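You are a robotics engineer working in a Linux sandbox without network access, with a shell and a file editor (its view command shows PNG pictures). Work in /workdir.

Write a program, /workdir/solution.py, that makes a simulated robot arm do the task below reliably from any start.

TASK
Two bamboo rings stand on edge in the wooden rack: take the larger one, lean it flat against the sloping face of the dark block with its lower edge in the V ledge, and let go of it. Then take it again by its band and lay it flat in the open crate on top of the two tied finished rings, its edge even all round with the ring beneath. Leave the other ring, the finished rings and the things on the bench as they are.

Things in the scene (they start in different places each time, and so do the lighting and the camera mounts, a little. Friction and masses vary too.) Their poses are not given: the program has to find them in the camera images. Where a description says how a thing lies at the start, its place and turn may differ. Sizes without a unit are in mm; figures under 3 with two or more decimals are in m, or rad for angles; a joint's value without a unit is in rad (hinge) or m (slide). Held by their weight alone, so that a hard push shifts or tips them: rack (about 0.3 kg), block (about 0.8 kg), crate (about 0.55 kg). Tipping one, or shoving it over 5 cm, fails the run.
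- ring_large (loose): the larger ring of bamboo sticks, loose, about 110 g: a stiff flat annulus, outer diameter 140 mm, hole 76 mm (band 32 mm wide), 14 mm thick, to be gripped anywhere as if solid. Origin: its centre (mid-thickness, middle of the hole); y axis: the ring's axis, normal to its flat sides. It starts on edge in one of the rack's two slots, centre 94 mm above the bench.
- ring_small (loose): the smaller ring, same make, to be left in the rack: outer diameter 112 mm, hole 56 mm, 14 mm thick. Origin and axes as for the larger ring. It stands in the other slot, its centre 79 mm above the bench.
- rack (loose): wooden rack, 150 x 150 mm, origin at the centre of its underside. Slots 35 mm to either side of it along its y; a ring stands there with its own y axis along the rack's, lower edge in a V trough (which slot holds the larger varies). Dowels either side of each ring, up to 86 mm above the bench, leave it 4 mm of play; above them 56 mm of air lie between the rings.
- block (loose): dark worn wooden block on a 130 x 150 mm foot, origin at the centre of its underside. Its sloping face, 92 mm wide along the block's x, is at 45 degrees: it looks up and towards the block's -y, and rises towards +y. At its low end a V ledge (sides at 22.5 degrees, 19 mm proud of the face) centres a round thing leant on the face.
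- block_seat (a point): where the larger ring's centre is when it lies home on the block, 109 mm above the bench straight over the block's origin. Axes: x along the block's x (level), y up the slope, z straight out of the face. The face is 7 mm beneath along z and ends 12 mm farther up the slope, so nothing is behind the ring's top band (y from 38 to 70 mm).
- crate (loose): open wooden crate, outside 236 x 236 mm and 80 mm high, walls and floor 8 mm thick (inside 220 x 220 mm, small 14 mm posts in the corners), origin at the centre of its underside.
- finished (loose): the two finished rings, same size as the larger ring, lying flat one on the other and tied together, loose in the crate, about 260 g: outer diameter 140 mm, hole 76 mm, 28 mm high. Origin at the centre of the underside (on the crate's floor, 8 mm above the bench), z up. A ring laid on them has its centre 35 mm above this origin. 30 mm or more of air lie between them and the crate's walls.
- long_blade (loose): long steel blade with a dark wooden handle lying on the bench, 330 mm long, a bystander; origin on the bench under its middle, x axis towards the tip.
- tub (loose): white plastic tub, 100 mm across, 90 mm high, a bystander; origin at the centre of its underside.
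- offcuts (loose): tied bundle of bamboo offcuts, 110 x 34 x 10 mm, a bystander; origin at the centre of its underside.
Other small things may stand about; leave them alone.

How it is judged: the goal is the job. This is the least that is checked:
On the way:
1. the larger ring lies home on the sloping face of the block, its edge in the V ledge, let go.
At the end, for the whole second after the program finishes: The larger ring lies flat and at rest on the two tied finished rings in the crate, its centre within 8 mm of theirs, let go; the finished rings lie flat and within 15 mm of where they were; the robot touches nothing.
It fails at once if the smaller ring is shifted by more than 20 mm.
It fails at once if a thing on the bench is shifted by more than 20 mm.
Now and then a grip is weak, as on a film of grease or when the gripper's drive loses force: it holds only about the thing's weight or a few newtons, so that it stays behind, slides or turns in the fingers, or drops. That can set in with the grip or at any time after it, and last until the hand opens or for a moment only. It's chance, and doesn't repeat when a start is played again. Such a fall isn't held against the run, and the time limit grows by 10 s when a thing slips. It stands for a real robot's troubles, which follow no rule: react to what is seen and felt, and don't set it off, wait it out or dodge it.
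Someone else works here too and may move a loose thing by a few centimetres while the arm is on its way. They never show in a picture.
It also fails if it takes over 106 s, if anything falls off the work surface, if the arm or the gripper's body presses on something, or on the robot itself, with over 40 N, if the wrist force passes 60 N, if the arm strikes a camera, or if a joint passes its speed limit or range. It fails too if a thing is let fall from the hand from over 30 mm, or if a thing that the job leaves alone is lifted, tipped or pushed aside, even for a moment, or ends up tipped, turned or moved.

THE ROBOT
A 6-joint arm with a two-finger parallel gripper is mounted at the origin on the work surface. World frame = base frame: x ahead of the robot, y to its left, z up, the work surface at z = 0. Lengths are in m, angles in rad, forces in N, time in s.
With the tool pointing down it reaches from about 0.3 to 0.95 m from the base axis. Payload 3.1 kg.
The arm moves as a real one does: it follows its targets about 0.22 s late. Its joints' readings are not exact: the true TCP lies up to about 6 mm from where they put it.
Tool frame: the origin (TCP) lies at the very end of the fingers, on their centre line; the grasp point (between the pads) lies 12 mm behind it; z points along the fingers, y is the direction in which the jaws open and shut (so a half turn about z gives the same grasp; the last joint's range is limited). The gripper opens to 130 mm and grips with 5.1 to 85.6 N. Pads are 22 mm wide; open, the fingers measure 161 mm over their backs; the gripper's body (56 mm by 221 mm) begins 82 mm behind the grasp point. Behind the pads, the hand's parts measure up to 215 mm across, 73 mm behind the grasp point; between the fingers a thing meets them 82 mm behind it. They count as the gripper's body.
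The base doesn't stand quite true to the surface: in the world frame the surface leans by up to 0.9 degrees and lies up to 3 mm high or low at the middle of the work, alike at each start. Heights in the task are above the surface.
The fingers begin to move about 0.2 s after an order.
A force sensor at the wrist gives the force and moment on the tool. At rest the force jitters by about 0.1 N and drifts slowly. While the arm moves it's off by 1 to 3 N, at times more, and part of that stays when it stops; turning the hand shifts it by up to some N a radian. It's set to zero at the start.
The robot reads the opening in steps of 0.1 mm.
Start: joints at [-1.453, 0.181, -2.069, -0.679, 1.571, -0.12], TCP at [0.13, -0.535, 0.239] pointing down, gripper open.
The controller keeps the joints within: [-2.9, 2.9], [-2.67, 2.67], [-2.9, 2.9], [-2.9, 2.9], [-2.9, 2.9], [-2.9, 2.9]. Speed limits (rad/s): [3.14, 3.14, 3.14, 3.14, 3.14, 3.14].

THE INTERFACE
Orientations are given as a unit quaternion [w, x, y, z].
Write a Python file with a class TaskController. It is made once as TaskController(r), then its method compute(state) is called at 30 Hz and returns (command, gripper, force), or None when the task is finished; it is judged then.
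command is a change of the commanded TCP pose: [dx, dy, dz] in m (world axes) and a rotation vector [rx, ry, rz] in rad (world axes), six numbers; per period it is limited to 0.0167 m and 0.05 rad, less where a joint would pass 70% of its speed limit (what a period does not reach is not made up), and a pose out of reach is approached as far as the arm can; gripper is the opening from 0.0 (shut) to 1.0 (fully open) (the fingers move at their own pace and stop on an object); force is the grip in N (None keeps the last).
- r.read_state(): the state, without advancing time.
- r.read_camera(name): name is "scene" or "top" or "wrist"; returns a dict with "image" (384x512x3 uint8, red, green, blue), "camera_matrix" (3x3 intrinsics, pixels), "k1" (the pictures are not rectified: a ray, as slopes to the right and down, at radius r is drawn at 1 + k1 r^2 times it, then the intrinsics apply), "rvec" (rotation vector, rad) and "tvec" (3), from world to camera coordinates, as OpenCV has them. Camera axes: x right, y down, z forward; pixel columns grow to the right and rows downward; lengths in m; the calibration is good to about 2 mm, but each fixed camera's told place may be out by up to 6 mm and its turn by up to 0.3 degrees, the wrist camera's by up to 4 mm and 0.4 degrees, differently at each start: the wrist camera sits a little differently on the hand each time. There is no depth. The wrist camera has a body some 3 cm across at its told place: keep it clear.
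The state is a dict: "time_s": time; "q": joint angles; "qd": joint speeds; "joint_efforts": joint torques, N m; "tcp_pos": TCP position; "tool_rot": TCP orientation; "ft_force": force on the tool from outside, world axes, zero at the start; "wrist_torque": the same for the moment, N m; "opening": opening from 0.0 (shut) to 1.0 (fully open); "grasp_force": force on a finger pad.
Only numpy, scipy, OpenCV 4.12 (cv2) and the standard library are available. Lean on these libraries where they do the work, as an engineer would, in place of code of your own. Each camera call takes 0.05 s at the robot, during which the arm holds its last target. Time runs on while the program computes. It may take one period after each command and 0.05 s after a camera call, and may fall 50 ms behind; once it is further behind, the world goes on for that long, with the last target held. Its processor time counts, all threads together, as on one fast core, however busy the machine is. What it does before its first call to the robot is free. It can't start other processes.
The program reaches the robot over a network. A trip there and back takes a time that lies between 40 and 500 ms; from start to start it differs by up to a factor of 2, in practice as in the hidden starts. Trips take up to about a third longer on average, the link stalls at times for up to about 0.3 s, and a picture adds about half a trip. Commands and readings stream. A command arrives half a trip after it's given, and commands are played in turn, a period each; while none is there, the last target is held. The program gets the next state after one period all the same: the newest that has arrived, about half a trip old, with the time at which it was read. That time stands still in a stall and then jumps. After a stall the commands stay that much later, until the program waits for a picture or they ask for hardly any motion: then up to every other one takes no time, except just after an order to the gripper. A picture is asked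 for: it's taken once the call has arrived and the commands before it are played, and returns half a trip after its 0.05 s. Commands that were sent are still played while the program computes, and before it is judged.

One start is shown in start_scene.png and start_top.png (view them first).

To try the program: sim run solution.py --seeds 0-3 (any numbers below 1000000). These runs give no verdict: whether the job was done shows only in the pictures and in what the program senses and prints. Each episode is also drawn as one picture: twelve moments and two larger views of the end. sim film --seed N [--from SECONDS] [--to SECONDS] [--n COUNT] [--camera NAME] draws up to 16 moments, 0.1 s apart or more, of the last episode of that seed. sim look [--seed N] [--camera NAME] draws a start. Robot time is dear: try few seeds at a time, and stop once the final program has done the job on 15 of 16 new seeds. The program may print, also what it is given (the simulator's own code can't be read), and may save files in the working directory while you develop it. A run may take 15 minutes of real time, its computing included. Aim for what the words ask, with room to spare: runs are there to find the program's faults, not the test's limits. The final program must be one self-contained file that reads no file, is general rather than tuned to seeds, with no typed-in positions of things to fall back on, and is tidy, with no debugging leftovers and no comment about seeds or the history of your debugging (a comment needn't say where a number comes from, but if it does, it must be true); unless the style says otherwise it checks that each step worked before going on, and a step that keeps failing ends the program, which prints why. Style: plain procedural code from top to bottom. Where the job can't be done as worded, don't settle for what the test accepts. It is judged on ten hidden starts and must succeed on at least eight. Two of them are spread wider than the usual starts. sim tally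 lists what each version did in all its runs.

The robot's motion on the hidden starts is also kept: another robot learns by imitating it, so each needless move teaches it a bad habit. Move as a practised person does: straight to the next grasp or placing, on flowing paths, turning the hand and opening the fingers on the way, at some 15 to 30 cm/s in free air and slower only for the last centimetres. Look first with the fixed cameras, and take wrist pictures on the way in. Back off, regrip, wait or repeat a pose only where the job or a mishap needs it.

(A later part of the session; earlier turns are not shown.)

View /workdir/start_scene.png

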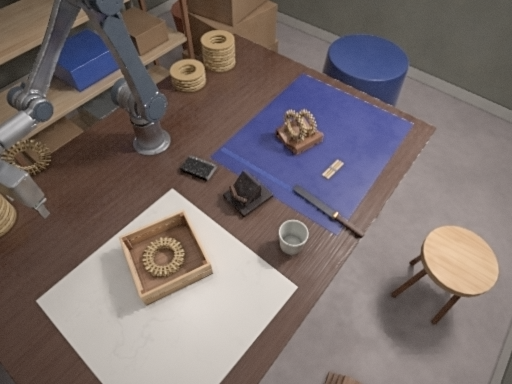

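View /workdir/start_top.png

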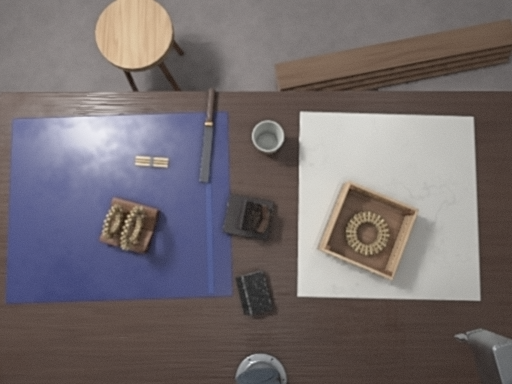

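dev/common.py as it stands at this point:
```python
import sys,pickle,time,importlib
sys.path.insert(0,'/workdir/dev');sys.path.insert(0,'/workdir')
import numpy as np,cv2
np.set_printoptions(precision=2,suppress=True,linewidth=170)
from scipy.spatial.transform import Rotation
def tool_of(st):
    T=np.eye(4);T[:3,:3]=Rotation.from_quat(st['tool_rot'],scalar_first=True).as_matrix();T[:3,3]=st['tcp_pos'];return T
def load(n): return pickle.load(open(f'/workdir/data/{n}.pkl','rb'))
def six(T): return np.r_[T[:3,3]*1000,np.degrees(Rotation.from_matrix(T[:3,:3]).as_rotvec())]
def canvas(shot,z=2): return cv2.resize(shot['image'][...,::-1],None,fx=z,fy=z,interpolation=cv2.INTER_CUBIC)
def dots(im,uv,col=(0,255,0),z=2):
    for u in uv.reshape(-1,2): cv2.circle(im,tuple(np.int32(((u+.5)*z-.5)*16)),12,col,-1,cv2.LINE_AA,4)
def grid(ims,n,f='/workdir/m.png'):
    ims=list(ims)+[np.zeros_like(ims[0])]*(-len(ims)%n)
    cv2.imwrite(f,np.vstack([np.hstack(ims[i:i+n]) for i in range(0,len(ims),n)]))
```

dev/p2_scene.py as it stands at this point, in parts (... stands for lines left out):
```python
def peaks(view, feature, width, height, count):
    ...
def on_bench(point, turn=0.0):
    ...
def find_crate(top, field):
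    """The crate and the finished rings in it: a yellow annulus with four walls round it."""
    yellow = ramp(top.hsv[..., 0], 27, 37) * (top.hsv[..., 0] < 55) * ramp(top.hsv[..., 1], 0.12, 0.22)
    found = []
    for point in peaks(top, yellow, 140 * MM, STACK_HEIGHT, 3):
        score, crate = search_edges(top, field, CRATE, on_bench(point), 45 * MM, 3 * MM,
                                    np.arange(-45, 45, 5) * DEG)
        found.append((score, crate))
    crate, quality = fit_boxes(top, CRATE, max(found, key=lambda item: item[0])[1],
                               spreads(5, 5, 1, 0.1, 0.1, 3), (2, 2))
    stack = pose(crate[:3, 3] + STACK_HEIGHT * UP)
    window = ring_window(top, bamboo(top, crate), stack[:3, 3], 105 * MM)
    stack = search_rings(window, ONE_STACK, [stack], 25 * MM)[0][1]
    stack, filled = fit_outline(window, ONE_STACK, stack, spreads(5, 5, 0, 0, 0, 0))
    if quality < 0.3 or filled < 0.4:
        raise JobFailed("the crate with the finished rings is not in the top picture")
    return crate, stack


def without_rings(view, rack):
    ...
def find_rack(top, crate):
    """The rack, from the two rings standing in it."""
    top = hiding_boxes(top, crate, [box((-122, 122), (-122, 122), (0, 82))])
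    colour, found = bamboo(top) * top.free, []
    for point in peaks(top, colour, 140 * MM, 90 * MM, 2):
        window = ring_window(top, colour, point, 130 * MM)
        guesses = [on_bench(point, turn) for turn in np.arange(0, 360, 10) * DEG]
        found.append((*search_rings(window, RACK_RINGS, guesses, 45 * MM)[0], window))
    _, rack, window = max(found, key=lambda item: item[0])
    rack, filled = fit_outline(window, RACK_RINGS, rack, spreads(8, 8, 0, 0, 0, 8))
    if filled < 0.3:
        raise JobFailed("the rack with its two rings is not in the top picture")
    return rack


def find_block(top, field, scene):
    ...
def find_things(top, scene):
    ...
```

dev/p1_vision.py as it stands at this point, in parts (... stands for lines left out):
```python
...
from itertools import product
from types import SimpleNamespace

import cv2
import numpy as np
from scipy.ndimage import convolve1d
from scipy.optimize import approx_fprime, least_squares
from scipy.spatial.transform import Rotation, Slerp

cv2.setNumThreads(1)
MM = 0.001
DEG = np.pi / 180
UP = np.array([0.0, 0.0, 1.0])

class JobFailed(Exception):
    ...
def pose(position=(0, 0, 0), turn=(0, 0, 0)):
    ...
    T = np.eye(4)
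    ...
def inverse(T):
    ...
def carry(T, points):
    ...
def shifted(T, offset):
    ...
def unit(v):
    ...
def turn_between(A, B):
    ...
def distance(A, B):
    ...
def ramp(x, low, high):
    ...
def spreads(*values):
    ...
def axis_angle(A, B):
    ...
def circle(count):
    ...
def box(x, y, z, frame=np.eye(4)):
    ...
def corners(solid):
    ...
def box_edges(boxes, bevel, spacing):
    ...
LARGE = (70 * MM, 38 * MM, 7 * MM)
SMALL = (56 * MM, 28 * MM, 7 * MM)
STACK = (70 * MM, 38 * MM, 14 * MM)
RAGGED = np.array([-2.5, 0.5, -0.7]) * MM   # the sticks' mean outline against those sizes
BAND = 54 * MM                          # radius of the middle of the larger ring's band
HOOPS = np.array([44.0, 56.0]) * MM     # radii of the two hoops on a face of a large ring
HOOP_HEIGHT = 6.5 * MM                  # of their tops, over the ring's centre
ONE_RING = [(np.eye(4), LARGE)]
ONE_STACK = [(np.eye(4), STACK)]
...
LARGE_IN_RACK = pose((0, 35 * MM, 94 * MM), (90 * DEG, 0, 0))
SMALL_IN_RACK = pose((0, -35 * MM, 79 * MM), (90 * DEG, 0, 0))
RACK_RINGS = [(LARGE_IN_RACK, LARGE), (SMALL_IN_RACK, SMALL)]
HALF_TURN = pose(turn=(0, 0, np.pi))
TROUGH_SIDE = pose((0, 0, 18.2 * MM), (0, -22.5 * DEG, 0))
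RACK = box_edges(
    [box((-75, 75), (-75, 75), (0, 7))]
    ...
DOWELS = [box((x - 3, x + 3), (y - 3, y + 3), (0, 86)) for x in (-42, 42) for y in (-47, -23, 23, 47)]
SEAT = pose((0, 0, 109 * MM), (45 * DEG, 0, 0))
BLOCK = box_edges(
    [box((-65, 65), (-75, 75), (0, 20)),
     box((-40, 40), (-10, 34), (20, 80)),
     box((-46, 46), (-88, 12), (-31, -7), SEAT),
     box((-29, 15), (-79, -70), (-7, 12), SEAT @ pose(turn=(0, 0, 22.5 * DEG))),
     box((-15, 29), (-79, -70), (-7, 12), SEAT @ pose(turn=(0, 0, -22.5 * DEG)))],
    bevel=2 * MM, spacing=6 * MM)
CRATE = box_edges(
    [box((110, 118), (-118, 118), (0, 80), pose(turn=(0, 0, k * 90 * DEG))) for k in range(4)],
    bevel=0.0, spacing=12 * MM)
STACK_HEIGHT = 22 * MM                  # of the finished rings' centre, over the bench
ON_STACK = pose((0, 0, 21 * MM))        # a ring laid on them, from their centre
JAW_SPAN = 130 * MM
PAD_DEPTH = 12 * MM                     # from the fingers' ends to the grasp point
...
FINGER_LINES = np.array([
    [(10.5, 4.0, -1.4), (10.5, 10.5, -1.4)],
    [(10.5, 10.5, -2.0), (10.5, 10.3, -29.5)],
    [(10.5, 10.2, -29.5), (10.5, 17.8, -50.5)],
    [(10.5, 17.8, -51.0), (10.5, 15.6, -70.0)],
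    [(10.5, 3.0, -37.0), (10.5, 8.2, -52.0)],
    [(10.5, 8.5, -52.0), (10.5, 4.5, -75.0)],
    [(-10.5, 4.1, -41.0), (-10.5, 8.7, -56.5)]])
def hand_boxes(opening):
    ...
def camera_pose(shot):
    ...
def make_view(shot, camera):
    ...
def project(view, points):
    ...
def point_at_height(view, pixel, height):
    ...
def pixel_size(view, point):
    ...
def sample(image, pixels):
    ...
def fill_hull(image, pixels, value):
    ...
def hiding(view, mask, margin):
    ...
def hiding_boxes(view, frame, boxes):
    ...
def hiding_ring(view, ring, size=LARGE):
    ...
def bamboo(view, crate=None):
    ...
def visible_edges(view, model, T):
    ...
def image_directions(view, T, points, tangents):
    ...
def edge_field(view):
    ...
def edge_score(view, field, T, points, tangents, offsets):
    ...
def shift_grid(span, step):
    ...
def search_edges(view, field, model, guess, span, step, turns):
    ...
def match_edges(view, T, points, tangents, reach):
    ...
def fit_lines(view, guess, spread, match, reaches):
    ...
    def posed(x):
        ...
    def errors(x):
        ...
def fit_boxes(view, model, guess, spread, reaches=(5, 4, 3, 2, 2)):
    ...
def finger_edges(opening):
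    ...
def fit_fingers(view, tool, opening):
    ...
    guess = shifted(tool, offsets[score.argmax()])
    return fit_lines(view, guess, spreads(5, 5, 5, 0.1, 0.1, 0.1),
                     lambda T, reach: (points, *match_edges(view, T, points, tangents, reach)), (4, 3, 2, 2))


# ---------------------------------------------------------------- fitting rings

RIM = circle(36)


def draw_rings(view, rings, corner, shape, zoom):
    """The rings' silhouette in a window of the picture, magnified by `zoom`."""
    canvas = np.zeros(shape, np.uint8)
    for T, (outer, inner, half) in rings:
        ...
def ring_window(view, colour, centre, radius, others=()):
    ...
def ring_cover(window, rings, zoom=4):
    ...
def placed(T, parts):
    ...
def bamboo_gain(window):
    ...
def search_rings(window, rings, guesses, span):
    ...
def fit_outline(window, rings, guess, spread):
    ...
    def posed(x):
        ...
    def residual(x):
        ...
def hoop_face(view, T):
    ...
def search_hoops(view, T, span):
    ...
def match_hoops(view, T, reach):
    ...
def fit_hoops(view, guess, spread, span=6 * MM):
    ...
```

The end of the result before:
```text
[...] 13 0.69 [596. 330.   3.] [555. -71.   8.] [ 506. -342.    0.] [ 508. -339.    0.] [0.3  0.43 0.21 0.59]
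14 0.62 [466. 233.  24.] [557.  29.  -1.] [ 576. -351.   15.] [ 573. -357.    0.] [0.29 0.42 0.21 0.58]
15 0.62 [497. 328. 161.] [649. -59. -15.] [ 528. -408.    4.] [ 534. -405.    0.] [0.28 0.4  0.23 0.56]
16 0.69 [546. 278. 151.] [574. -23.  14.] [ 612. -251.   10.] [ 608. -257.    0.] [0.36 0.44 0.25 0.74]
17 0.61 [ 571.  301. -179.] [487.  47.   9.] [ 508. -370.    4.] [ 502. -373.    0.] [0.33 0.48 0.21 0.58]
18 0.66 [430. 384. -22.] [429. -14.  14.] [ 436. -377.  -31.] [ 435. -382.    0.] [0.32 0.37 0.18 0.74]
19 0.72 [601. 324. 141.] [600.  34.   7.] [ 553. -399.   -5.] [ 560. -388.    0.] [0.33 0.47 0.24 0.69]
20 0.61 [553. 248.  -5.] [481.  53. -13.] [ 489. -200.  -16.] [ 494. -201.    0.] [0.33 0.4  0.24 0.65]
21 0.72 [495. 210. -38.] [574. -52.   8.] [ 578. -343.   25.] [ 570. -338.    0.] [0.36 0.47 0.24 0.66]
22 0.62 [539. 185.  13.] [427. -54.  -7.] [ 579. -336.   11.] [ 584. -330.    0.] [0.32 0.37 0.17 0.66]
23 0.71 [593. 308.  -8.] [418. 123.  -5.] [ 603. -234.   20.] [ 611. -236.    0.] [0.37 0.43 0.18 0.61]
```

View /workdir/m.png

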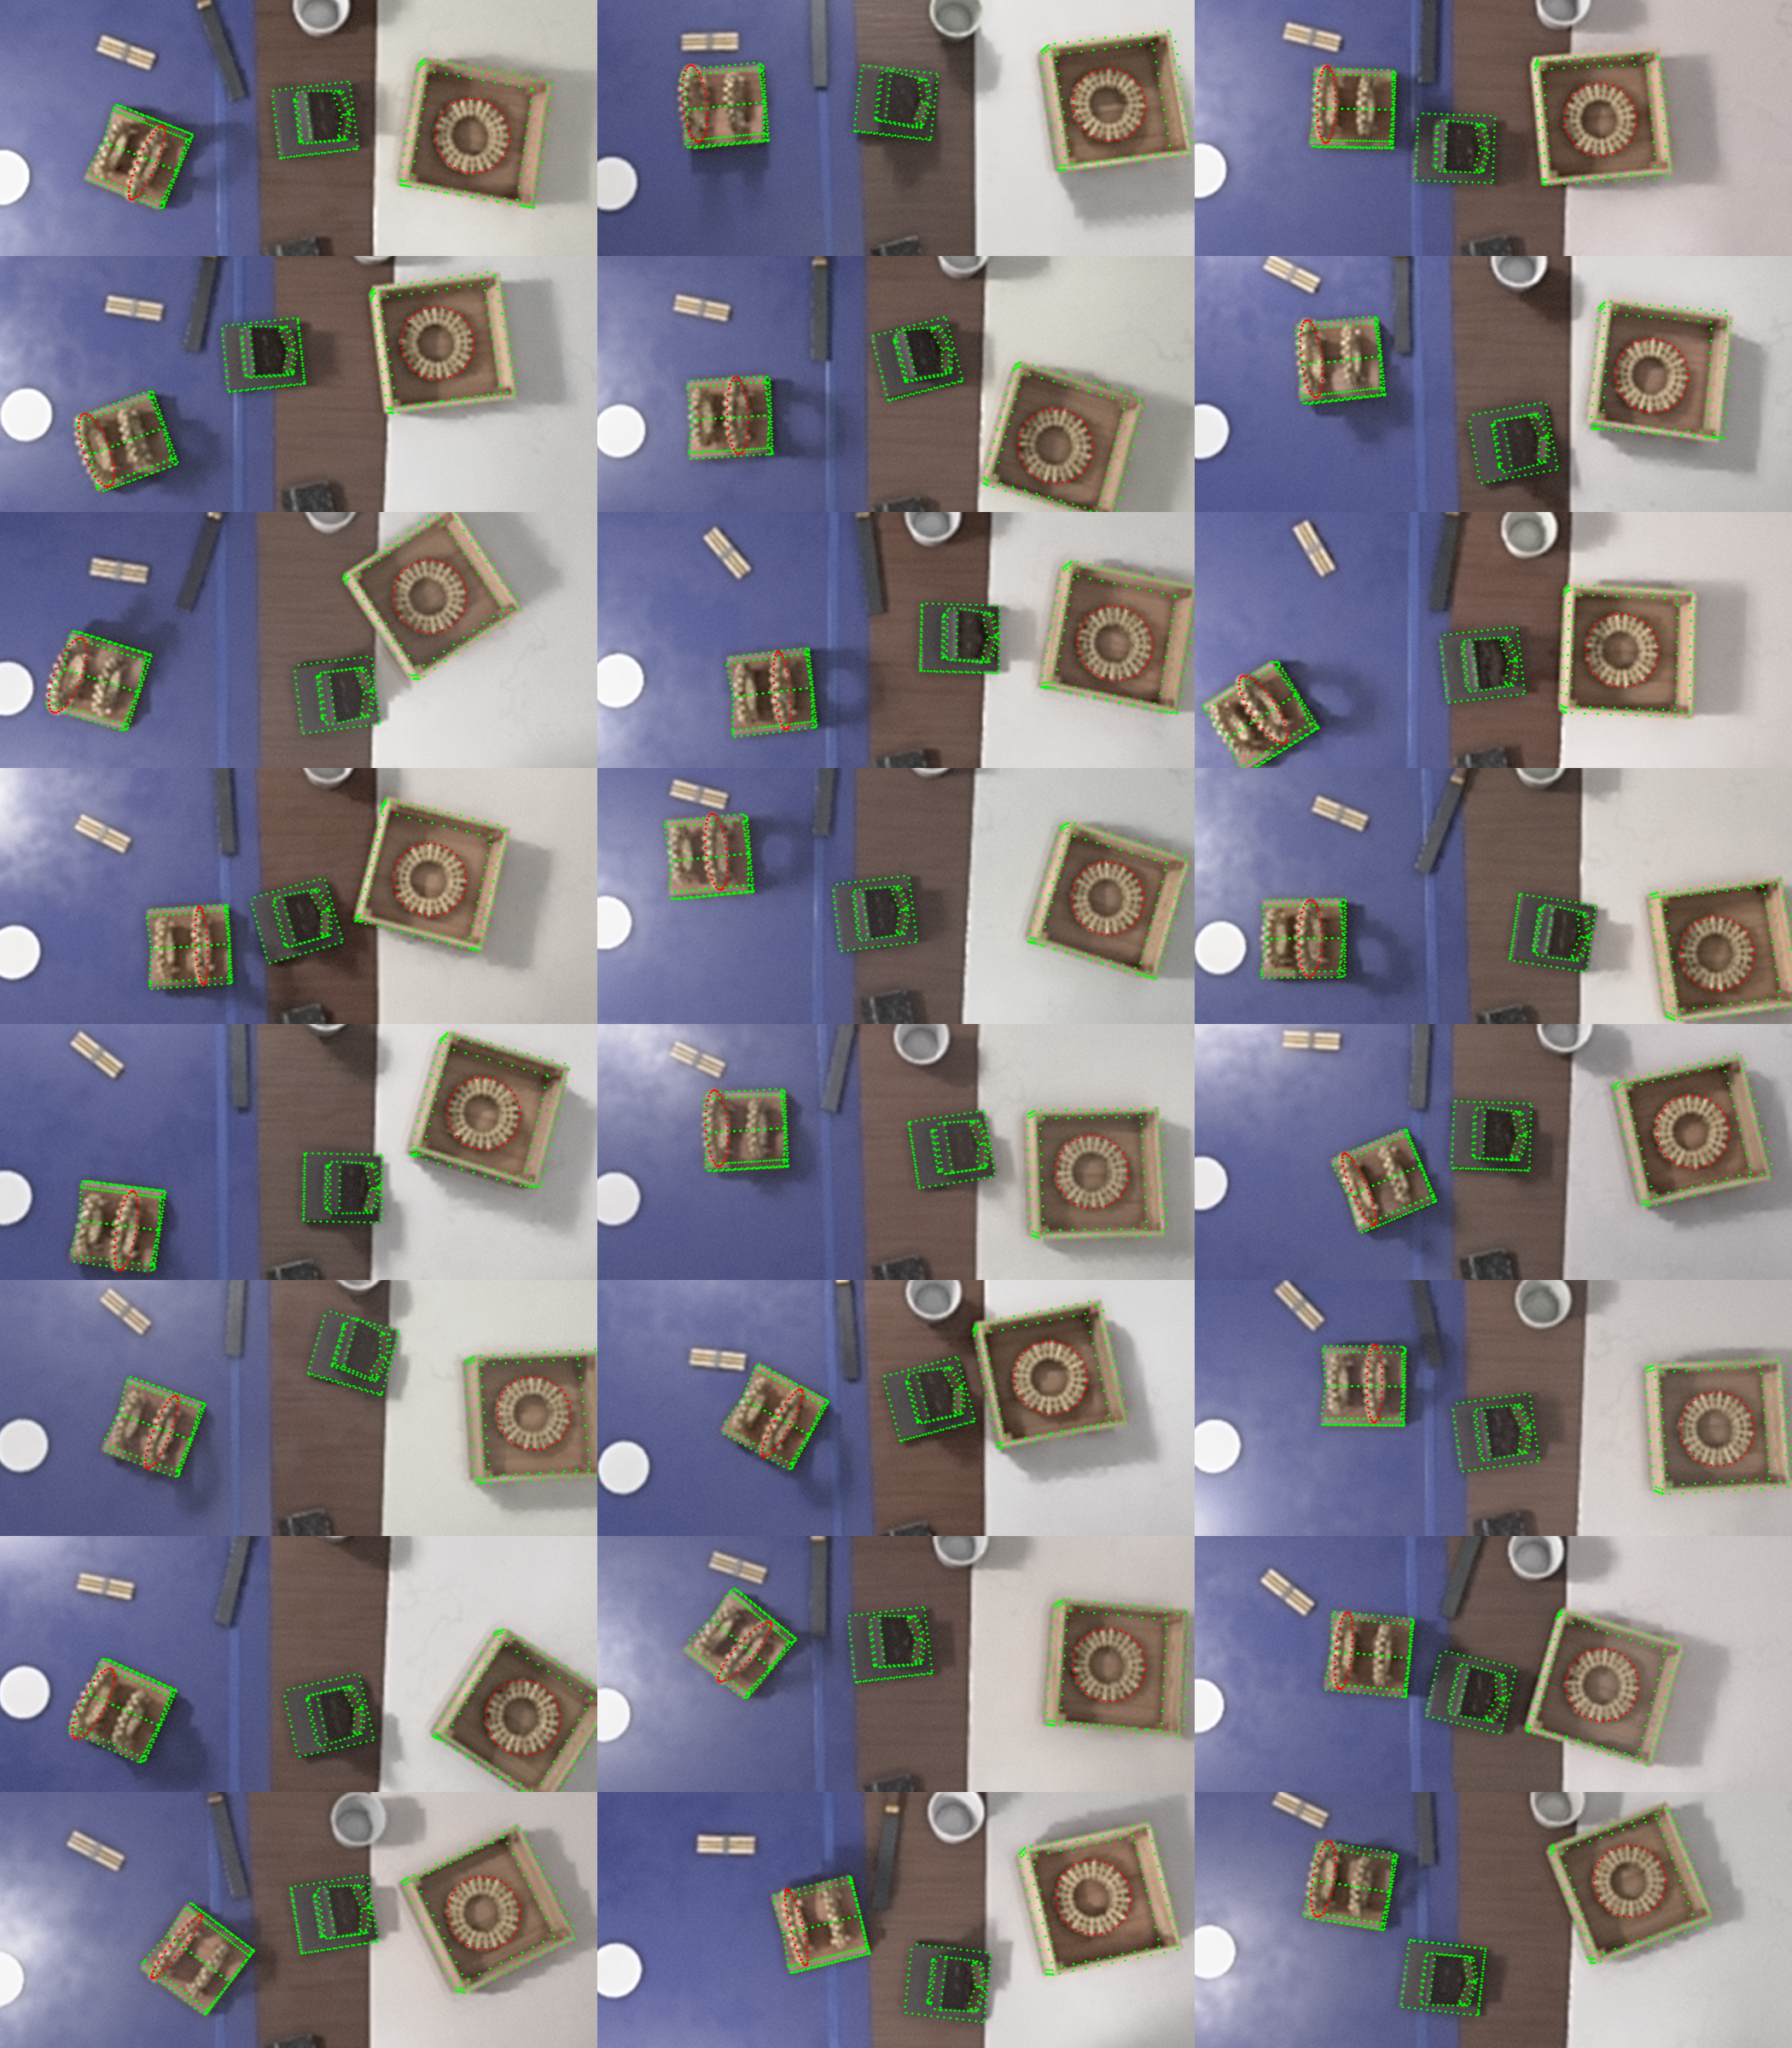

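```bash
cd /workdir/dev; export OMP_NUM_THREADS=1; cat > p3_job.py <<'E'


def see_boxes(view, model, guess, span, turns):
    """A wooden thing in a wrist picture, near a guess; returns its pose and how well it fits."""
    start = search_edges(view, edge_field(view), model, guess, span, 3 * MM, turns * DEG)[1]
    return fit_boxes(view, model, start, spreads(6, 6, 3, 0.3, 0.3, 4))


def see_rack(view, world):
    """Update the rack and the larger ring in it from a wrist picture; True if both are there."""
    window = ring_window(view, bamboo(view, world.crate), world.rack[:3, 3] + 90 * MM * UP, 150 * MM)
    guesses = [world.rack @ pose(turn=(side + turn) * DEG * UP)
               for side in (0, 180) for turn in range(-20, 21, 5)]
    rack = search_rings(window, RACK_RINGS, guesses, 60 * MM)[0][1]
    rack = fit_outline(window, RACK_RINGS, rack, spreads(6, 6, 0, 0, 0, 5))[0]
    rack, quality = see_boxes(without_rings(view, rack), RACK, rack, 9 * MM, np.array([-3, 0, 3]))
    window.others = ring_cover(window, [(rack @ SMALL_IN_RACK, SMALL)])
    ring, filled = fit_outline(window, ONE_RING, rack @ LARGE_IN_RACK, spreads(0, 0, 1, 1, 0, 0))
    if quality < 0.5 or filled < 0.75:
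        return False
    world.rack, world.ring = rack, ring
    return True


def see_block(view, world):
    """Update the block from a wrist picture in which the ring is hidden; True if it is there."""
    for span, turns in ((12 * MM, np.array([-4, 0, 4])), (60 * MM, np.arange(-20, 21, 4))):
        block, quality = see_boxes(view, BLOCK, world.block, span, turns)
        if quality > 0.55:
            world.block = block
            return True
    return False


def see_stack(view, world):
    """Update the finished rings and their crate from a wrist picture; True if they are there."""
    window = ring_window(view, bamboo(view, world.crate), world.stack[:3, 3], 150 * MM)
    stack = search_rings(window, ONE_STACK, [world.stack], 60 * MM)[0][1]
    upper = pose((0, 0, 7 * MM))
    ring, quality = fit_hoops(view, stack @ upper, spreads(4, 4, 2, 0.3, 0.3, 0), 12 * MM)
    if quality < CLEAR_HOOPS:
        return False
    stack = ring @ inverse(upper)
    world.crate, world.stack = shifted(world.crate, stack[:3, 3] - world.stack[:3, 3]), stack
    return True


def other_rings(world):
    return [(world.rack @ SMALL_IN_RACK, SMALL), (world.stack, STACK)]


def is_another_ring(world, ring):
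    """Whether a pose found for the larger ring lies inside one of the other rings."""
    return np.median(ring_gaps(carry(ring, RIM * BAND), other_rings(world))) < 1 * MM


def faces_camera(view, ring):
    return abs(unit(view.eye - ring[:3, 3]) @ ring[:3, 2]) > 0.45


def best_ring(window, guesses, spread):
    """Of several guesses for the larger ring: the best fit, and whether its hoops were made out."""
    view, gain, found = window.view, bamboo_gain(window), []
    for guess in guesses:
        ring, filled = fit_outline(window, ONE_RING, guess, spread)
        quality = 0.0
        if faces_camera(view, ring) and pixel_size(view, ring[:3, 3]) < 1.5 * MM:
            exact, quality = fit_hoops(view, ring, spreads(4, 4, 8, 5, 5, 0))
            ring = exact if quality > CLEAR_HOOPS else ring
        explained = (gain * ring_cover(window, [(ring, LARGE)])).sum() / (np.maximum(gain, 0).sum() + 50)
        if quality > CLEAR_HOOPS:
            found.append((explained + quality, ring))
        elif filled > 0.6 and explained > 0.3:
            found.append((explained, ring))
    return found


def find_fallen_ring(view, world):
    """The larger ring in any attitude, anywhere in a picture; None if it is not to be seen."""
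    colour = bamboo(view, world.crate)
    unexplained = colour * view.free * (draw_rings(view, other_rings(world), (0, 0), colour.shape, 1) == 0)
    tilts = [(tilt * DEG, ray) for tilt, count in ((0, 1), (20, 8), (40, 12), (58, 16), (75, 18), (90, 18))
             for ray in circle(count)]
    found = []
    for point in peaks(view, unexplained, 140 * MM, 40 * MM, 2):
        window = ring_window(view, colour, point, 170 * MM, other_rings(world))
        if np.maximum(bamboo_gain(window), 0).sum() < 30:
            continue
        guesses = [pose((*point[:2], base + LARGE[0] * np.sin(tilt) + LARGE[2]), tilt * ray)
                   for tilt, ray in tilts for base in (0, 45 * MM)]
        starts = []
        for _, ring in search_rings(window, ONE_RING, guesses, 70 * MM):
            if len(starts) < 5 and all(axis_angle(ring, other) > 15 * DEG for other in starts):
                starts.append(ring)
        found += best_ring(window, starts, spreads(20, 20, 20, 15, 15, 0))
    if pixel_size(view, world.stack[:3, 3]) < 1.5 * MM:
        ring, quality = fit_hoops(view, world.stack @ ON_STACK, spreads(4, 4, 4, 3, 3, 0), 30 * MM)
        found += [(0.5 + quality, ring)] * int(quality > CLEAR_HOOPS)
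    found = [item for item in found if not is_another_ring(world, item[1])]
    return max(found, key=lambda item: item[0])[1] if found else None


def lies_at(ring, place, length, angle):
    return distance(ring, place) < length and axis_angle(ring, place) < angle


def see_ring(view, world):
    """Update the larger ring, lying free, from a wrist picture; True if it is there."""
    if lies_at(world.ring, world.rack @ LARGE_IN_RACK, 20 * MM, 15 * DEG):
        if see_rack(view, world):
            return True
    elif faces_camera(view, world.ring):
        ring, quality = fit_hoops(view, world.ring, spreads(4, 4, 6, 3, 3, 0), 12 * MM)
        if quality > CLEAR_HOOPS and not is_another_ring(world, ring):
            world.ring = ring
            return True
    ring = find_fallen_ring(view, world)
    if ring is not None:
        world.ring = ring
    return ring is not None


def is_across_band(grip):
    return abs(grip[2, 2]) > abs(grip[1, 2])


def see_grip(view, world, grip):
    """The ring's pose in the hand, from a wrist picture; None if it cannot be made out."""
    ring = view.tool @ grip
    if is_across_band(grip):
        exact, quality = fit_hoops(view, ring, spreads(3, 3, 3, 3, 3, 0))
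        if quality > CLEAR_HOOPS:
            return inverse(view.tool) @ exact
        pivot = pose((0, 0, -PAD_DEPTH / 2))
        moves = [pivot @ pose(turn=(droop * DEG, 0, 0)) @ inverse(pivot) for droop in range(-60, 61, 10)]
        spread = spreads(8, 8, 8, 10, 10, 0)
    else:
        moves = [pose((x * MM, 0, z * MM)) for x in (-20, -10, 0, 10, 20) for z in (0, 10, 20)]
        spread = spreads(10, 10, 0, 0, 0, 0)
    window = ring_window(view, bamboo(view, world.crate), ring[:3, 3], 150 * MM)
    guesses = sorted((view.tool @ move @ grip for move in moves),
                     key=lambda T: -(bamboo_gain(window) * ring_cover(window, [(T, LARGE)])).sum())
    if is_across_band(grip):
        found = best_ring(window, guesses[:3], spread)
        return inverse(view.tool) @ max(found, key=lambda item: item[0])[1] if found else None
    seen, filled = fit_outline(window, ONE_RING, guesses[0], spread)
    if filled < 0.5:
        return None
    # Edge-on, the ragged outline tells less than the grasp did, unless the ring has slid.
    return inverse(view.tool) @ seen if distance(seen, ring) > 7 * MM else grip


# ---------------------------------------------------------------- planning

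GRIP_FORCE = 30.0
OPEN = 54 * MM                          # opening for taking the ring
TRAVEL_SPEED, NEAR_SPEED, LAST_SPEED, TURN_SPEED = 0.28, 0.13, 0.04, 1.1
TALLEST_BYSTANDER = 90 * MM
PERIOD = 1 / 30

# Grips, as the ring's pose in the tool frame. By its flat sides the hand is pitched a little,
# so that the wrist camera sees both ends of the ring. Across the band the fingers stop 2 mm
# short of the far side, so that the ring can be laid on another.
PITCH = 15 * DEG
BY_SIDES = pose((BAND * np.sin(PITCH), 0, BAND * np.cos(PITCH) - PAD_DEPTH), (90 * DEG, 0, 0))
ACROSS_BAND = [pose((0, side * 53.3 * MM, -5 * MM)) for side in (1, -1)]


def box_gaps(points, boxes):
    """Signed distance of each point from the nearest of some boxes."""
    beyond = np.array([abs((points - T[:3, 3]) @ T[:3, :3]) - half for T, half in boxes])
    outside = np.sqrt(np.einsum("...i,...i", *[np.maximum(beyond, 0)] * 2))
    inside = np.maximum(np.maximum(beyond[..., 0], beyond[..., 1]), beyond[..., 2])
    return (outside + np.minimum(inside, 0)).min(axis=0)


def ring_gaps(points, rings):
    """Signed distance of each point from the nearest of some rings."""
    gaps = []
    for T, (outer, inner, half) in rings:
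        x, y, z = np.moveaxis(carry(inverse(T), points), -1, 0)
        a, b = abs(np.hypot(x, y) - (outer + inner) / 2) - (outer - inner) / 2, abs(z) - half
        gaps.append(np.hypot(np.maximum(a, 0), np.maximum(b, 0)) + np.minimum(np.maximum(a, b), 0))
    return np.min(gaps, axis=0)


def gaps(world, points, rings=()):
    """Distance of each point from the bench and the things on it; far ones count as 30 mm."""
    gap = np.minimum(points[..., 2], 30 * MM)
    for T, boxes in ((world.block, BLOCK.boxes), (world.crate, CRATE.boxes), (world.rack, RACK.boxes + DOWELS)):
        near = (np.linalg.norm(points - T[:3, 3], axis=-1) < 0.21) & (points[..., 2] < 0.16)
        gap[near] = np.minimum(gap[near], box_gaps(points[near], placed(T, boxes)))
    return np.minimum(gap, ring_gaps(points, other_rings(world) + list(rings)))


def hand_points(opening):
    """Points on the parts of the hand that could touch something."""
    boxes = hand_boxes(opening)
    points = np.vstack([box_edges(boxes, 0, 11 * MM).edges[:, 0], *map(corners, boxes),
                        np.linspace((0, -111, -94), (0, 111, -94), 20) * MM])
    return points[points[:, 2] > -120 * MM]


def within_reach(tool):
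    """Whether the arm can hold a tool pose away from its limits and singularities."""
    wrist = tool[:3, 3] - 0.2446 * tool[:3, 2]
    heading = np.arctan2(wrist[1], wrist[0]) - np.arcsin(min(1.0, 0.0659 / np.hypot(*wrist[:2])))
    sideways = np.array([-np.sin(heading), np.cos(heading), 0])
    last_link = np.cross(tool[:3, 2], sideways)
    stretch = np.linalg.norm(wrist - 0.19 * unit(last_link) - 0.0659 * sideways - 0.2408 * UP)
    roll = np.arccos(np.clip(unit(last_link) @ tool[:3, 0], -1, 1))
    return np.linalg.norm(last_link) > 0.35 and 0.2 < stretch < 0.79 and roll < 110 * DEG


def tool_poses(ring, grip, now):
    """(Cost, tool pose) for the ways in which a hand with this grip can be round a ring."""
    spoke = carry(inverse(grip), -PAD_DEPTH * UP)
    for side in (ring, ring @ pose(turn=(np.pi, 0, 0))):
        top, present = side[2, :3], side[:3, :3].T @ (now @ grip)[:3, :3] @ (spoke * (1, 1, 0))
        start = np.arctan2(spoke[1], spoke[0])
        spins = np.arctan2(top[1], top[0]) + np.arange(0, 360, 10) * DEG
        for spin in np.append(spins, np.arctan2(present[1], present[0])):
            tool = side @ pose(turn=(spin - start) * UP) @ inverse(grip)
            if tool[2, 2] < -np.cos(62 * DEG) and within_reach(tool):
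                below_top = np.hypot(*top[:2]) - top[:2] @ (np.cos(spin), np.sin(spin))
                turn = np.arccos(np.clip((np.sum(tool[:3, :3] * now[:3, :3]) - 1) / 2, -1, 1))
                yield 0.5 * turn + 4 * below_top, tool


def choose_tool(world, ring, grips, now, opening):
    """The easiest (tool pose, grip) for a ring at a pose that leaves the hand room, or None."""
    points = hand_points(opening)
    room = np.clip(-0.25 * points[:, 2], 0, 14 * MM)
    options = [(cost, tool, grip) for grip in grips for cost, tool in tool_poses(ring, grip, now)]
    best, least = None, np.inf
    for cost, tool, grip in sorted(options, key=lambda item: item[0]):
        if cost > least:
            break
        gap = gaps(world, np.array([carry(tool @ pose((0, 0, -back * MM)), points) for back in (0, 20, 45)]))
        cost += 0.2 * max(0.0, (room - gap).max()) / MM
        if cost < least and (gap - 0.5 * room).min() > -3 * MM:
            best, least = (tool, grip), cost
    return best


def smooth_path(poses, speeds, ease):
    """One pose per period through waypoints, with corners, start and stop rounded over `ease` s."""
    nodes = np.array([[*T[:3, 3], *turn_between(poses[0], T)] for T in poses])
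    legs = np.linalg.norm(np.diff(nodes, axis=0).reshape(-1, 2, 3), axis=-1)
    times = np.append(0, np.cumsum(np.maximum(legs[:, 0] / speeds, legs[:, 1] / TURN_SPEED) + 1e-6))
    half = round(ease / 2 / PERIOD)
    clock = np.arange(1 - half, times[-1] / PERIOD + half + 1) * PERIOD
    track = np.column_stack([np.interp(clock, times, column) for column in nodes.T])
    window = np.hanning(2 * half + 3)[1:-1]
    track = convolve1d(track, window / window.sum(), axis=0, mode="nearest")
    path = np.tile(np.eye(4), (len(track), 1, 1))
    path[:, :3, :3] = Rotation.from_rotvec(track[:, 3:]).as_matrix() @ poses[0][:3, :3]
    path[:, :3, 3] = track[:, :3]
    return path


def plan_travel(world, start, way_out, goal, way_in, opening, grip):
    """A low arc from start to goal that keeps the hand, and the ring if held, clear of everything."""
    points, loose = hand_points(opening), []
    if grip is not None:
        rims = [RIM * radius + UP * z for radius in LARGE[:2] for z in (-LARGE[2], LARGE[2])]
        points = np.vstack([points, carry(grip, np.vstack(rims))])
    elif world.ring is not None:
        loose = [(world.ring, LARGE)]
    out, back = shifted(start, way_out), shifted(goal, way_in)
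    lifts = np.zeros(2)
    if np.linalg.norm((goal - start)[:2, 3]) > 0.1:
        lowest = np.array([carry(T, points)[:, 2].min() for T in (out, back)])
        lifts = np.maximum(TALLEST_BYSTANDER + 20 * MM - lowest, 0)
    at_goal = gaps(world, carry(goal, points), loose).min()
    for _ in range(12):
        route = [start, out, shifted(out, lifts[0] * UP), shifted(back, lifts[1] * UP), goal]
        path = smooth_path(route, np.array([0.6, 0.8, 1, 0.7]) * TRAVEL_SPEED, 0.55)
        checked = path[::3]
        gone = np.linalg.norm(checked[:, :3, 3] - start[:3, 3], axis=1)
        needed = np.minimum(0.3 * (gone - 45 * MM), min(18 * MM, at_goal - 2 * MM))
        short = needed - gaps(world, np.array([carry(T, points) for T in checked]), loose).min(axis=1)
        if short.max() <= 0:
            break
        lifts[int(short.argmax() > 0.6 * len(short))] += 15 * MM
    return path


def hover_for_grasp(tool):
    return tool @ pose((0, 0, -58 * MM))


# ---------------------------------------------------------------- moving

def tool_pose(state):
    return pose(state["tcp_pos"], Rotation.from_quat(state["tool_rot"], scalar_first=True).as_rotvec())


def step(arm, target):
    command = np.append(target[:3, 3] - arm.target[:3, 3], turn_between(arm.target, target))
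    arm.target = target
    arm.state = yield command, arm.opening / JAW_SPAN, GRIP_FORCE


def hold(arm, seconds):
    for _ in range(round(seconds / PERIOD)):
        yield from step(arm, arm.target)


def come_to_rest(arm):
    """Let the arm catch up with its target, and count further moves from where it reads."""
    arm.state = arm.robot.read_state()
    for _ in range(30):
        if abs(arm.state["qd"]).max() < 0.02:
            break
        yield from step(arm, arm.target)
    arm.target = tool_pose(arm.state)


def has_dropped(arm):
    return arm.grip is not None and arm.state["opening"] * JAW_SPAN < LARGE[2] * 1.3


def follow(arm, path, force_limit):
    """Follow a path; stop early, and return False, if the ring drops or the hand meets something."""
    free_force = arm.state["ft_force"]
    for index, target in enumerate(path):
        push = arm.state["ft_force"] - free_force
        if np.linalg.norm(push) > force_limit:
            print(f"Met something with {np.linalg.norm(push):.0f} N; giving way.")
            away = shifted(tool_pose(arm.state), 3 * MM * unit(push))
            for target in smooth_path([arm.target, away], 0.4, 0.0):
                yield from step(arm, target)
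            yield from hold(arm, 0.6)
            return False
        if has_dropped(arm):
            arm.dropped_at = tool_pose(arm.state) @ arm.grip
            braking = path[min(index + 3, len(path) - 1)]
            for share in 1 - np.linspace(0.875, 0, 8) ** 2:
                start = path[max(index - 1, 0)]
                turned = pose(turn=share * turn_between(start, braking)) @ start
                turned[:3, 3] = (1 - share) * start[:3, 3] + share * braking[:3, 3]
                yield from step(arm, turned)
            return False
        yield from step(arm, target)
    return True


def travel(arm, world, goal, way_in):
    """Leave by the way that the last step left open, and come to the goal from `way_in`."""
    path = plan_travel(world, arm.target, arm.way_out, goal, way_in, arm.opening, arm.grip)
    arm.way_out = np.zeros(3)
    return (yield from follow(arm, path, 20.0))


def close_in(arm, goal, direction, lined_up):
    """Move to a goal along a line, on that line from `lined_up` before it, slowly at the very end."""
    yield from come_to_rest(arm)
    offset = arm.target[:3, 3] - goal[:3, 3]
    ahead = offset @ direction
    if np.linalg.norm(offset - ahead * direction) > 8 * MM:
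        lined_up = max(lined_up, 0.85 * ahead)
    route = [arm.target] + [shifted(goal, back * direction) for back in (lined_up, 10 * MM, 0)]
    arrived = yield from follow(arm, smooth_path(route, np.array([NEAR_SPEED] * 2 + [LAST_SPEED]), 0.35), 8.0)
    return arrived or (not has_dropped(arm) and distance(arm.target, goal) < 7 * MM)


def fixed_view(arm, name):
    shot = arm.robot.read_camera(name)
    return make_view(shot, camera_pose(shot))


def calibrate_wrist_camera(arm):
    """Find how the wrist camera really sits on the hand, from where the fingers appear."""
    shot = arm.robot.read_camera("wrist")
    state = arm.robot.read_state()
    arm.told_mount = inverse(tool_pose(state)) @ camera_pose(shot)
    hand, quality = fit_fingers(make_view(shot, arm.told_mount), np.eye(4), state["opening"] * JAW_SPAN)
    arm.mount = inverse(hand) @ arm.told_mount if quality > 0.5 else arm.told_mount


def wrist_view(arm):
    shot = arm.robot.read_camera("wrist")
    arm.state = arm.robot.read_state()
    tool = camera_pose(shot) @ inverse(arm.told_mount)
    view = make_view(shot, tool @ arm.mount)
    view.tool = tool
    return hiding_boxes(view, tool, hand_boxes(arm.state["opening"] * JAW_SPAN))


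# ---------------------------------------------------------------- the job

def plan_grasp(arm, world):
    """The band grip, which can lay the ring flat, once it has leant on the block; else the easiest."""
    choices = [ACROSS_BAND, [BY_SIDES]] if world.has_leant else [ACROSS_BAND + [BY_SIDES]]
    for grips, opening in product(choices, (OPEN, 44 * MM)):
        choice = choose_tool(world, world.ring, grips, arm.target, opening)
        if choice:
            return (*choice, opening)
    raise JobFailed("the ring lies where the fingers cannot get at it")


def pointing_down(point):
    """A tool pose over a point, with the wrist camera on the side away from the arm's base."""
    return pose(point, np.arctan2(point[1], point[0]) * UP) @ pose(turn=(np.pi, 0, 0))


def search_for_ring(arm, world, near):
    """Look down on where the ring was lost; failing that, clear the top camera's view."""
    world.ring = None
    heading = np.arctan2(near[1], near[0])
    aside = np.copysign(1.15, heading)
    for place, camera in ((near[:2], "wrist"), (0.5 * np.array([np.cos(aside), np.sin(aside)]), "top")):
        yield from travel(arm, world, pointing_down((*place, 0.27)), np.zeros(3))
        view = wrist_view(arm) if camera == "wrist" else fixed_view(arm, camera)
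        world.ring = find_fallen_ring(view, world)
        if world.ring is not None:
            return
    raise JobFailed("the ring has fallen and is not to be seen")


def look_at_ring(arm, world):
    """Bring the open hand just short of the ring and measure it from there."""
    for _ in range(5):
        tool, _, arm.opening = plan_grasp(arm, world)
        hover = hover_for_grasp(tool)
        far = distance(hover, arm.target) > 0.1 or axis_angle(hover, arm.target) > 20 * DEG
        if not (yield from travel(arm, world, hover, -25 * MM * far * tool[:3, 2])):
            continue
        expected, view = world.ring, wrist_view(arm)
        if not see_ring(view, world):
            yield from search_for_ring(arm, world, expected[:3, 3])
        elif lies_at(world.ring, expected, 55 * MM, 20 * DEG):
            return view
    raise JobFailed("the ring cannot be measured from close by")


def is_home(view, world):
    """Whether the ring, just measured, lies home on the block."""
    if not lies_at(world.ring, world.block @ SEAT, 60 * MM, 25 * DEG):
        return False
    measured = see_block(hiding_ring(view, world.ring), world)
    return lies_at(world.ring, world.block @ SEAT, (4 if measured else 6) * MM, 4 * DEG)


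def let_go(arm, opening):
    arm.opening, arm.grip = opening, None
    yield from hold(arm, 0.4)
    arm.way_out = -48 * MM * arm.target[:3, 2]


def take_ring(arm, world):
    """Close in on the ring and grip it; True if the fingers feel it."""
    tool, grip, arm.opening = plan_grasp(arm, world)
    if axis_angle(tool, arm.target) > 25 * DEG or distance(hover_for_grasp(tool), arm.target) > 60 * MM:
        return False
    lined_up = (20 if is_across_band(grip) else 34) * MM
    if not (yield from close_in(arm, tool, -tool[:3, 2], lined_up)):
        arm.way_out = -30 * MM * tool[:3, 2]
        return False
    opened, arm.opening = arm.opening, 0.0
    width = LARGE[0] - LARGE[1] if is_across_band(grip) else 2 * LARGE[2]
    for _ in range(60):
        yield from step(arm, arm.target)
        found = arm.state["opening"] * JAW_SPAN
        if abs(found - width) < 4 * MM and arm.state["grasp_force"] > 0.6 * GRIP_FORCE:
            arm.grip, arm.way_out = grip, (45 if is_across_band(grip) else 75) * MM * UP
            return True
        if found < width - 6 * MM:
            break
    print(f"No firm grip: {found / MM:.1f} mm, {arm.state['grasp_force']:.1f} N.")
    yield from let_go(arm, opened)
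    return False


def plan_placing(arm, world):
    """Where the held ring goes next: (place, ring pose, tool pose, hover offset, opening after)."""
    places = [("block", world.block @ SEAT @ pose((0, 1.5 * MM, 1.2 * MM)),
               world.block[:3, :3] @ SEAT[:3, :3] @ (0, 40 * MM, 48 * MM), OPEN)]
    if world.has_leant:
        places.insert(0, ("stack", shifted(world.stack @ ON_STACK, 1.2 * MM * UP), 80 * MM * UP, 45 * MM))
    for place, ring, hover, opening in places:
        choice = choose_tool(world, ring, [arm.grip], arm.target, opening)
        if choice:
            return place, ring, choice[0], hover, opening
    raise JobFailed("there is no room for the hand to put the ring down")


def put_ring(arm, world):
    """Carry the ring to the block, or once it has leant there to the crate, and let go of it."""
    raised = 0.0
    for _ in range(4):
        place, _, tool, hover, _ = plan_placing(arm, world)
        if (yield from travel(arm, world, shifted(tool, hover + raised * UP), 12 * MM * UP)):
            view = wrist_view(arm)
            grip = None if has_dropped(arm) else see_grip(view, world, arm.grip)
            if grip is not None:
                arm.grip, see_place = grip, see_block if place == "block" else see_stack
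                if not see_place(hiding_ring(view, view.tool @ grip), world):
                    raised += 35 * MM
                    continue
                next_place, ring, tool, _, opening = plan_placing(arm, world)
                if next_place != place or axis_angle(tool, arm.target) > 25 * DEG:
                    continue
                if (yield from close_in(arm, tool, UP, 25 * MM)):
                    world.ring = ring
                    yield from let_go(arm, opening)
                    return
                arm.way_out = 30 * MM * UP
        if has_dropped(arm):
            print("The ring has slipped from the fingers.")
            where, arm.dropped_at = arm.dropped_at, None
            where = tool_pose(arm.state) @ arm.grip if where is None else where
            arm.opening, arm.grip = OPEN, None
            if distance(where, world.ring) > 50 * MM:
                yield from search_for_ring(arm, world, where[:3, 3])
            return
    raise JobFailed("the ring cannot be put down")


def do_job(robot):
    state = yield
    arm = SimpleNamespace(robot=robot, state=state, target=tool_pose(state), way_out=np.zeros(3),
                          opening=JAW_SPAN, grip=None, dropped_at=None)
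    world = find_things(fixed_view(arm, "top"), fixed_view(arm, "scene"))
    world.has_leant = False
    calibrate_wrist_camera(arm)
    for _ in range(10):
        view = yield from look_at_ring(arm, world)
        if not world.has_leant and is_home(view, world):
            world.has_leant = True
            print("The ring lies home on the block.")
        if world.has_leant and lies_at(world.ring, world.stack @ ON_STACK, 4 * MM, 3 * DEG):
            print(f"The ring lies on the finished rings, {distance(world.ring, world.stack @ ON_STACK) / MM:.1f} mm off.")
            return
        if (yield from take_ring(arm, world)):
            yield from put_ring(arm, world)
    raise JobFailed("the ring does not stay where it is put")


class TaskController:
    def __init__(self, r):
        self.job = do_job(r)
        next(self.job)

    def compute(self, state):
        try:
            return self.job.send(state)
        except JobFailed as reason:
            print(f"Stopped: {reason}.")
        except StopIteration:
            pass
        return None
E
sed -i 's/^RIM = circle(36)/RIM = circle(36)\nCLEAR_HOOPS = 0.6                       # share of the hoops that must fit for a ring to count as seen/; s/import Rotation, Slerp/import Rotation/' p1_vision.py
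cat > hook.py <<'E'


# ======== development instrumentation
import pickle as _pk, time as _tm, copy as _cp
_G=globals();_LOG={'shots':[],'ticks':[],'calls':[]};_C={}
np.set_printoptions(precision=1,suppress=True,linewidth=200)
def _six(T): return np.r_[T[:3,3]*1000,np.degrees(Rotation.from_matrix(T[:3,:3]).as_rotvec())]
def _t(): return round(_C['arm'].state['time_s'],2) if 'arm' in _C else 0
def _wrap(name,fn):
    f=_G[name]
    def g(*a,**k):
        t=_tm.process_time();pre=_cp.copy(a[1]) if len(a)>1 and isinstance(a[1],SimpleNamespace) else None
        r=f(*a,**k);m=fn(r,a,pre)
        if m: print(f'[{_t()}] {name} ({_tm.process_time()-t:.2f}s)',*m)
        return r
    _G[name]=g
def _d(A,B): return np.r_[(B-A)[:3,3]*1000,np.degrees(turn_between(A,B))]
def _keep(name):
    def fn(r,a,pre):
        _LOG['calls'].append((name,len(_LOG['shots'])-1,pre,_cp.copy(a[1]),a[2:],r,_C['arm'].mount,_C['arm'].told_mount,_C['arm'].grip,_C['arm'].state['opening']))
        if name=='see_grip': return [None if r is None else _d(a[2],r),'q',_C.get('q'),'o',_C.get('o'),'open',round(_C['arm'].state['opening']*130,1)]
        if name=='find_fallen_ring': return [None if r is None else (_six(r)[:3],r[:3,2]*100)]
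        k={'see_rack':'rack','see_block':'block','see_stack':'stack','see_ring':'ring'}[name]
        return [r,_six(getattr(a[1],k))[:3],'moved',_d(getattr(pre,k),getattr(a[1],k)),'q',_C.get('q')]
    _wrap(name,fn)
for _n in('see_rack','see_block','see_stack','see_ring','see_grip','find_fallen_ring'): _keep(_n)
_wrap('fit_lines',lambda r,a,p:_C.__setitem__('q',round(float(r[1]),2)))
_wrap('fit_outline',lambda r,a,p:_C.__setitem__('o',(round(float(r[1]),2),_d(_C['arm'].view_tool@_C['arm'].grip,r[0])[:3]@_C['arm'].view_tool[:3,:3]) if 'arm' in _C and _C['arm'].grip is not None else None))
_wrap('is_home',lambda r,a,p:distance(a[1].ring,a[1].block)<.15 and [r,_six(inverse(a[1].block@SEAT)@a[1].ring)[:3],round(axis_angle(a[1].block@SEAT,a[1].ring)/DEG,1)])
_wrap('calibrate_wrist_camera',lambda r,a,p:(_C.__setitem__('arm',a[0]),[_d(a[0].told_mount,a[0].mount),_C['q']])[1])
_wrap('wrist_view',lambda r,a,p:setattr(a[0],'view_tool',r.tool))
_wrap('plan_travel',lambda r,a,p:[len(r),'top z',round(r[:,2,3].max(),3),'to',_six(a[3])[:3],a[3][:3,2]*100])
_ctr=come_to_rest
def come_to_rest(arm):
    T=arm.target;t=arm.robot.read_state()['time_s'];yield from _ctr(arm);print(f'[{_t()}] rest waited {_t()-t:.2f}',_d(T,arm.target))
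_lg=let_go
def let_go(arm,o):
    T=arm.target;yield from _lg(arm,o);_C['rel']=(T,arm.state['time_s'])
_tr=take_ring
def take_ring(arm,w):
    f0=arm.state['ft_force'];r=yield from _tr(arm,w);s=arm.state
    print(f'[{_t()}] take',r,round(s['opening']*130,1),round(s['grasp_force'],1),'err',_d(arm.target,tool_pose(s)),'F',s['ft_force']-f0);return r
class _R:
    def __init__(s,r): s.r=r;s.read_state=r.read_state
    def read_camera(s,n):
        a=s.r.read_camera(n);_LOG['shots'].append((n,a));return a
_TC=TaskController
class TaskController(_TC):
    def __init__(s,r): super().__init__(_R(r))
    def compute(s,st):
        try: o=super().compute(st)
        except Exception:
            import traceback;print(traceback.format_exc());o=None
        if o is not None and 'FAULT' in _G: o=FAULT(o,st,_C['arm'])
        _LOG['ticks'].append((st,o,_C['arm'].target if 'arm' in _C else None))
        if o is None:
            import hashlib;h=hashlib.md5(np.array(_LOG['shots'][0][1]['tvec']).tobytes()).hexdigest()[:6];print('LOG',h);_pk.dump(_LOG,open(f'/workdir/data/run_{h}.pkl','wb'))
        return o
E
cat > go.sh <<'E'
#!/bin/bash
cd /workdir; cat dev/p1_vision.py dev/p2_scene.py dev/p3_job.py > solution.py; cat solution.py dev/hook.py $2 > dev/inst.py
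[ -z "$1" ] && exit
sim run dev/inst.py --seeds $1 > dev/last.txt; cat dev/last.txt
awk '/^seed [0-9]+:/{s=$2+0} /LOG /{print "mv data/run_"$2".pkl data/r_"s".pkl"}' dev/last.txt | sh
E
chmod +x go.sh; ./go.sh; cat > plan.py <<'E'
from common import *
from solution import *
for s in range(24):
    d=load(f'st_{s}');top,scene=[make_view(d[n],camera_pose(d[n])) for n in('top','scene')]
    w=find_things(top,scene);w.has_leant=False
    arm=SimpleNamespace(target=tool_pose(d['state']),grip=None);t=time.time();o=[]
    tool,grip,op=plan_grasp(arm,w);p=plan_travel(w,arm.target,np.zeros(3),hover_for_grasp(tool),-.025*tool[:3,2],op,None);o+=[len(p),tool[:3,2]]
    arm.target=tool;arm.grip=grip;pl,ring,t2,hv,op=plan_placing(arm,w);p=plan_travel(w,tool,.075*UP,shifted(t2,hv),.012*UP,0.014,grip)
    o+=[len(p),p[:,2,3].max().round(3),carry(inverse(ring),carry(t2,-.012*UP))[:2]*1000,(gaps(w,carry(t2,hand_points(op))).min()*1000).round()]
    w.ring=ring;arm.target=t2;arm.grip=None;t3,grip,op=plan_grasp(arm,w);p=plan_travel(w,t2,-.048*t2[:3,2],hover_for_grasp(t3),-.025*t3[:3,2],op,None);o+=[is_across_band(grip),len(p),p[:,2,3].max().round(3)]
    w.has_leant=True;arm.target=t3;arm.grip=grip;pl,ring,t4,hv,op=plan_placing(arm,w);p=plan_travel(w,t3,.045*UP,shifted(t4,hv),.012*UP,0.033,grip);o+=[pl,len(p),p[:,2,3].max().round(3),t4[:2,0]]
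    print(s,round(time.time()-t,2),*o)
E
python3 plan.py
```

```text
0 0.05 117 [-0.24  0.1  -0.97] 66 0.228 [ 0.01 54.  ] 29.0 False 33 0.185 block 30 0.204 [ 0.98 -0.07]
1 0.05 133 [-0.26 -0.02 -0.97] 79 0.274 [ 0.02 54.  ] 29.0 False 33 0.185 block 30 0.204 [ 0.93 -0.31]
2 0.06 126 [-0.26  0.   -0.97] 67 0.271 [-18.46  50.75] 27.0 False 33 0.184 block 30 0.201 [1.   0.04]
3 0.05 127 [-0.24 -0.1  -0.97] 77 0.274 [-0.01 54.  ] 29.0 False 33 0.185 block 30 0.204 [ 0.98 -0.05]
4 0.05 122 [-0.26 -0.02 -0.97] 70 0.229 [-0.01 54.  ] 29.0 False 33 0.185 block 30 0.204 [0.98 0.08]
5 0.06 128 [-0.26 -0.03 -0.97] 82 0.274 [ 0.02 54.  ] 29.0 False 33 0.185 block 30 0.204 [ 0.98 -0.03]
6 0.06 131 [-0.25  0.07 -0.97] 92 0.275 [-0. 54.] 29.0 False 33 0.185 block 30 0.204 [ 0.98 -0.05]
7 0.05 111 [-0.24 -0.03 -0.97] 69 0.229 [ 0.01 54.  ] 29.0 False 33 0.185 block 30 0.204 [ 0.97 -0.18]
8 0.05 128 [-0.21 -0.14 -0.97] 75 0.229 [ 0.02 54.  ] 29.0 False 33 0.185 block 30 0.204 [ 0.98 -0.05]
9 0.05 109 [-0.26 -0.01 -0.97] 58 0.228 [-0.01 54.  ] 29.0 False 33 0.185 block 30 0.204 [0.98 0.06]
10 0.05 129 [-0.23 -0.03 -0.97] 66 0.228 [ 0.01 54.  ] 29.0 False 33 0.185 block 30 0.204 [ 0.98 -0.04]
11 0.05 125 [-0.26 -0.   -0.97] 79 0.221 [-0.01 54.  ] 29.0 False 33 0.186 block 30 0.204 [ 0.92 -0.34]
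12 0.05 118 [-0.26  0.03 -0.97] 76 0.229 [ 0.01 54.  ] 29.0 False 33 0.185 block 30 0.204 [ 0.96 -0.2 ]
13 0.06 130 [-0.26 -0.01 -0.97] 86 0.275 [-0. 54.] 29.0 False 33 0.186 block 30 0.204 [ 0.98 -0.04]
14 0.06 114 [-0.24 -0.11 -0.97] 67 0.272 [ 0.01 54.  ] 29.0 False 33 0.185 block 30 0.204 [ 0.96 -0.19]
15 0.05 117 [-0.24  0.08 -0.97] 75 0.229 [ 0. 54.] 29.0 False 33 0.185 block 30 0.204 [ 0.88 -0.43]
16 0.05 114 [-0.23  0.13 -0.97] 65 0.228 [ 0.01 54.  ] 29.0 False 33 0.185 block 30 0.204 [0.98 0.05]
17 0.05 119 [-0.26 -0.   -0.97] 61 0.24 [-0.02 54.  ] 29.0 False 33 0.186 block 30 0.204 [ 0.98 -0.03]
18 0.06 128 [-0.24  0.1  -0.97] 86 0.275 [ 0.02 54.  ] 29.0 False 33 0.185 block 30 0.204 [0.98 0.05]
19 0.06 121 [-0.2   0.16 -0.97] 66 0.228 [-0. 54.] 29.0 False 33 0.185 block 30 0.204 [ 0.98 -0.07]
20 0.07 120 [-0.26  0.02 -0.97] 67 0.271 [-27.    46.77] 13.0 False 33 0.18 block 30 0.199 [ 0.98 -0.05]
21 0.06 113 [-0.2   0.16 -0.97] 69 0.259 [ 0.01 54.  ] 29.0 False 33 0.185 block 30 0.204 [ 0.98 -0.05]
22 0.06 113 [-0.25 -0.06 -0.97] 71 0.272 [-0.02 54.  ] 24.0 False 33 0.185 block 30 0.204 [ 0.94 -0.3 ]
23 0.06 128 [-0.26  0.04 -0.97] 70 0.272 [ 0. 54.] 29.0 False 33 0.185 block 30 0.204 [ 0.94 -0.27]
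```

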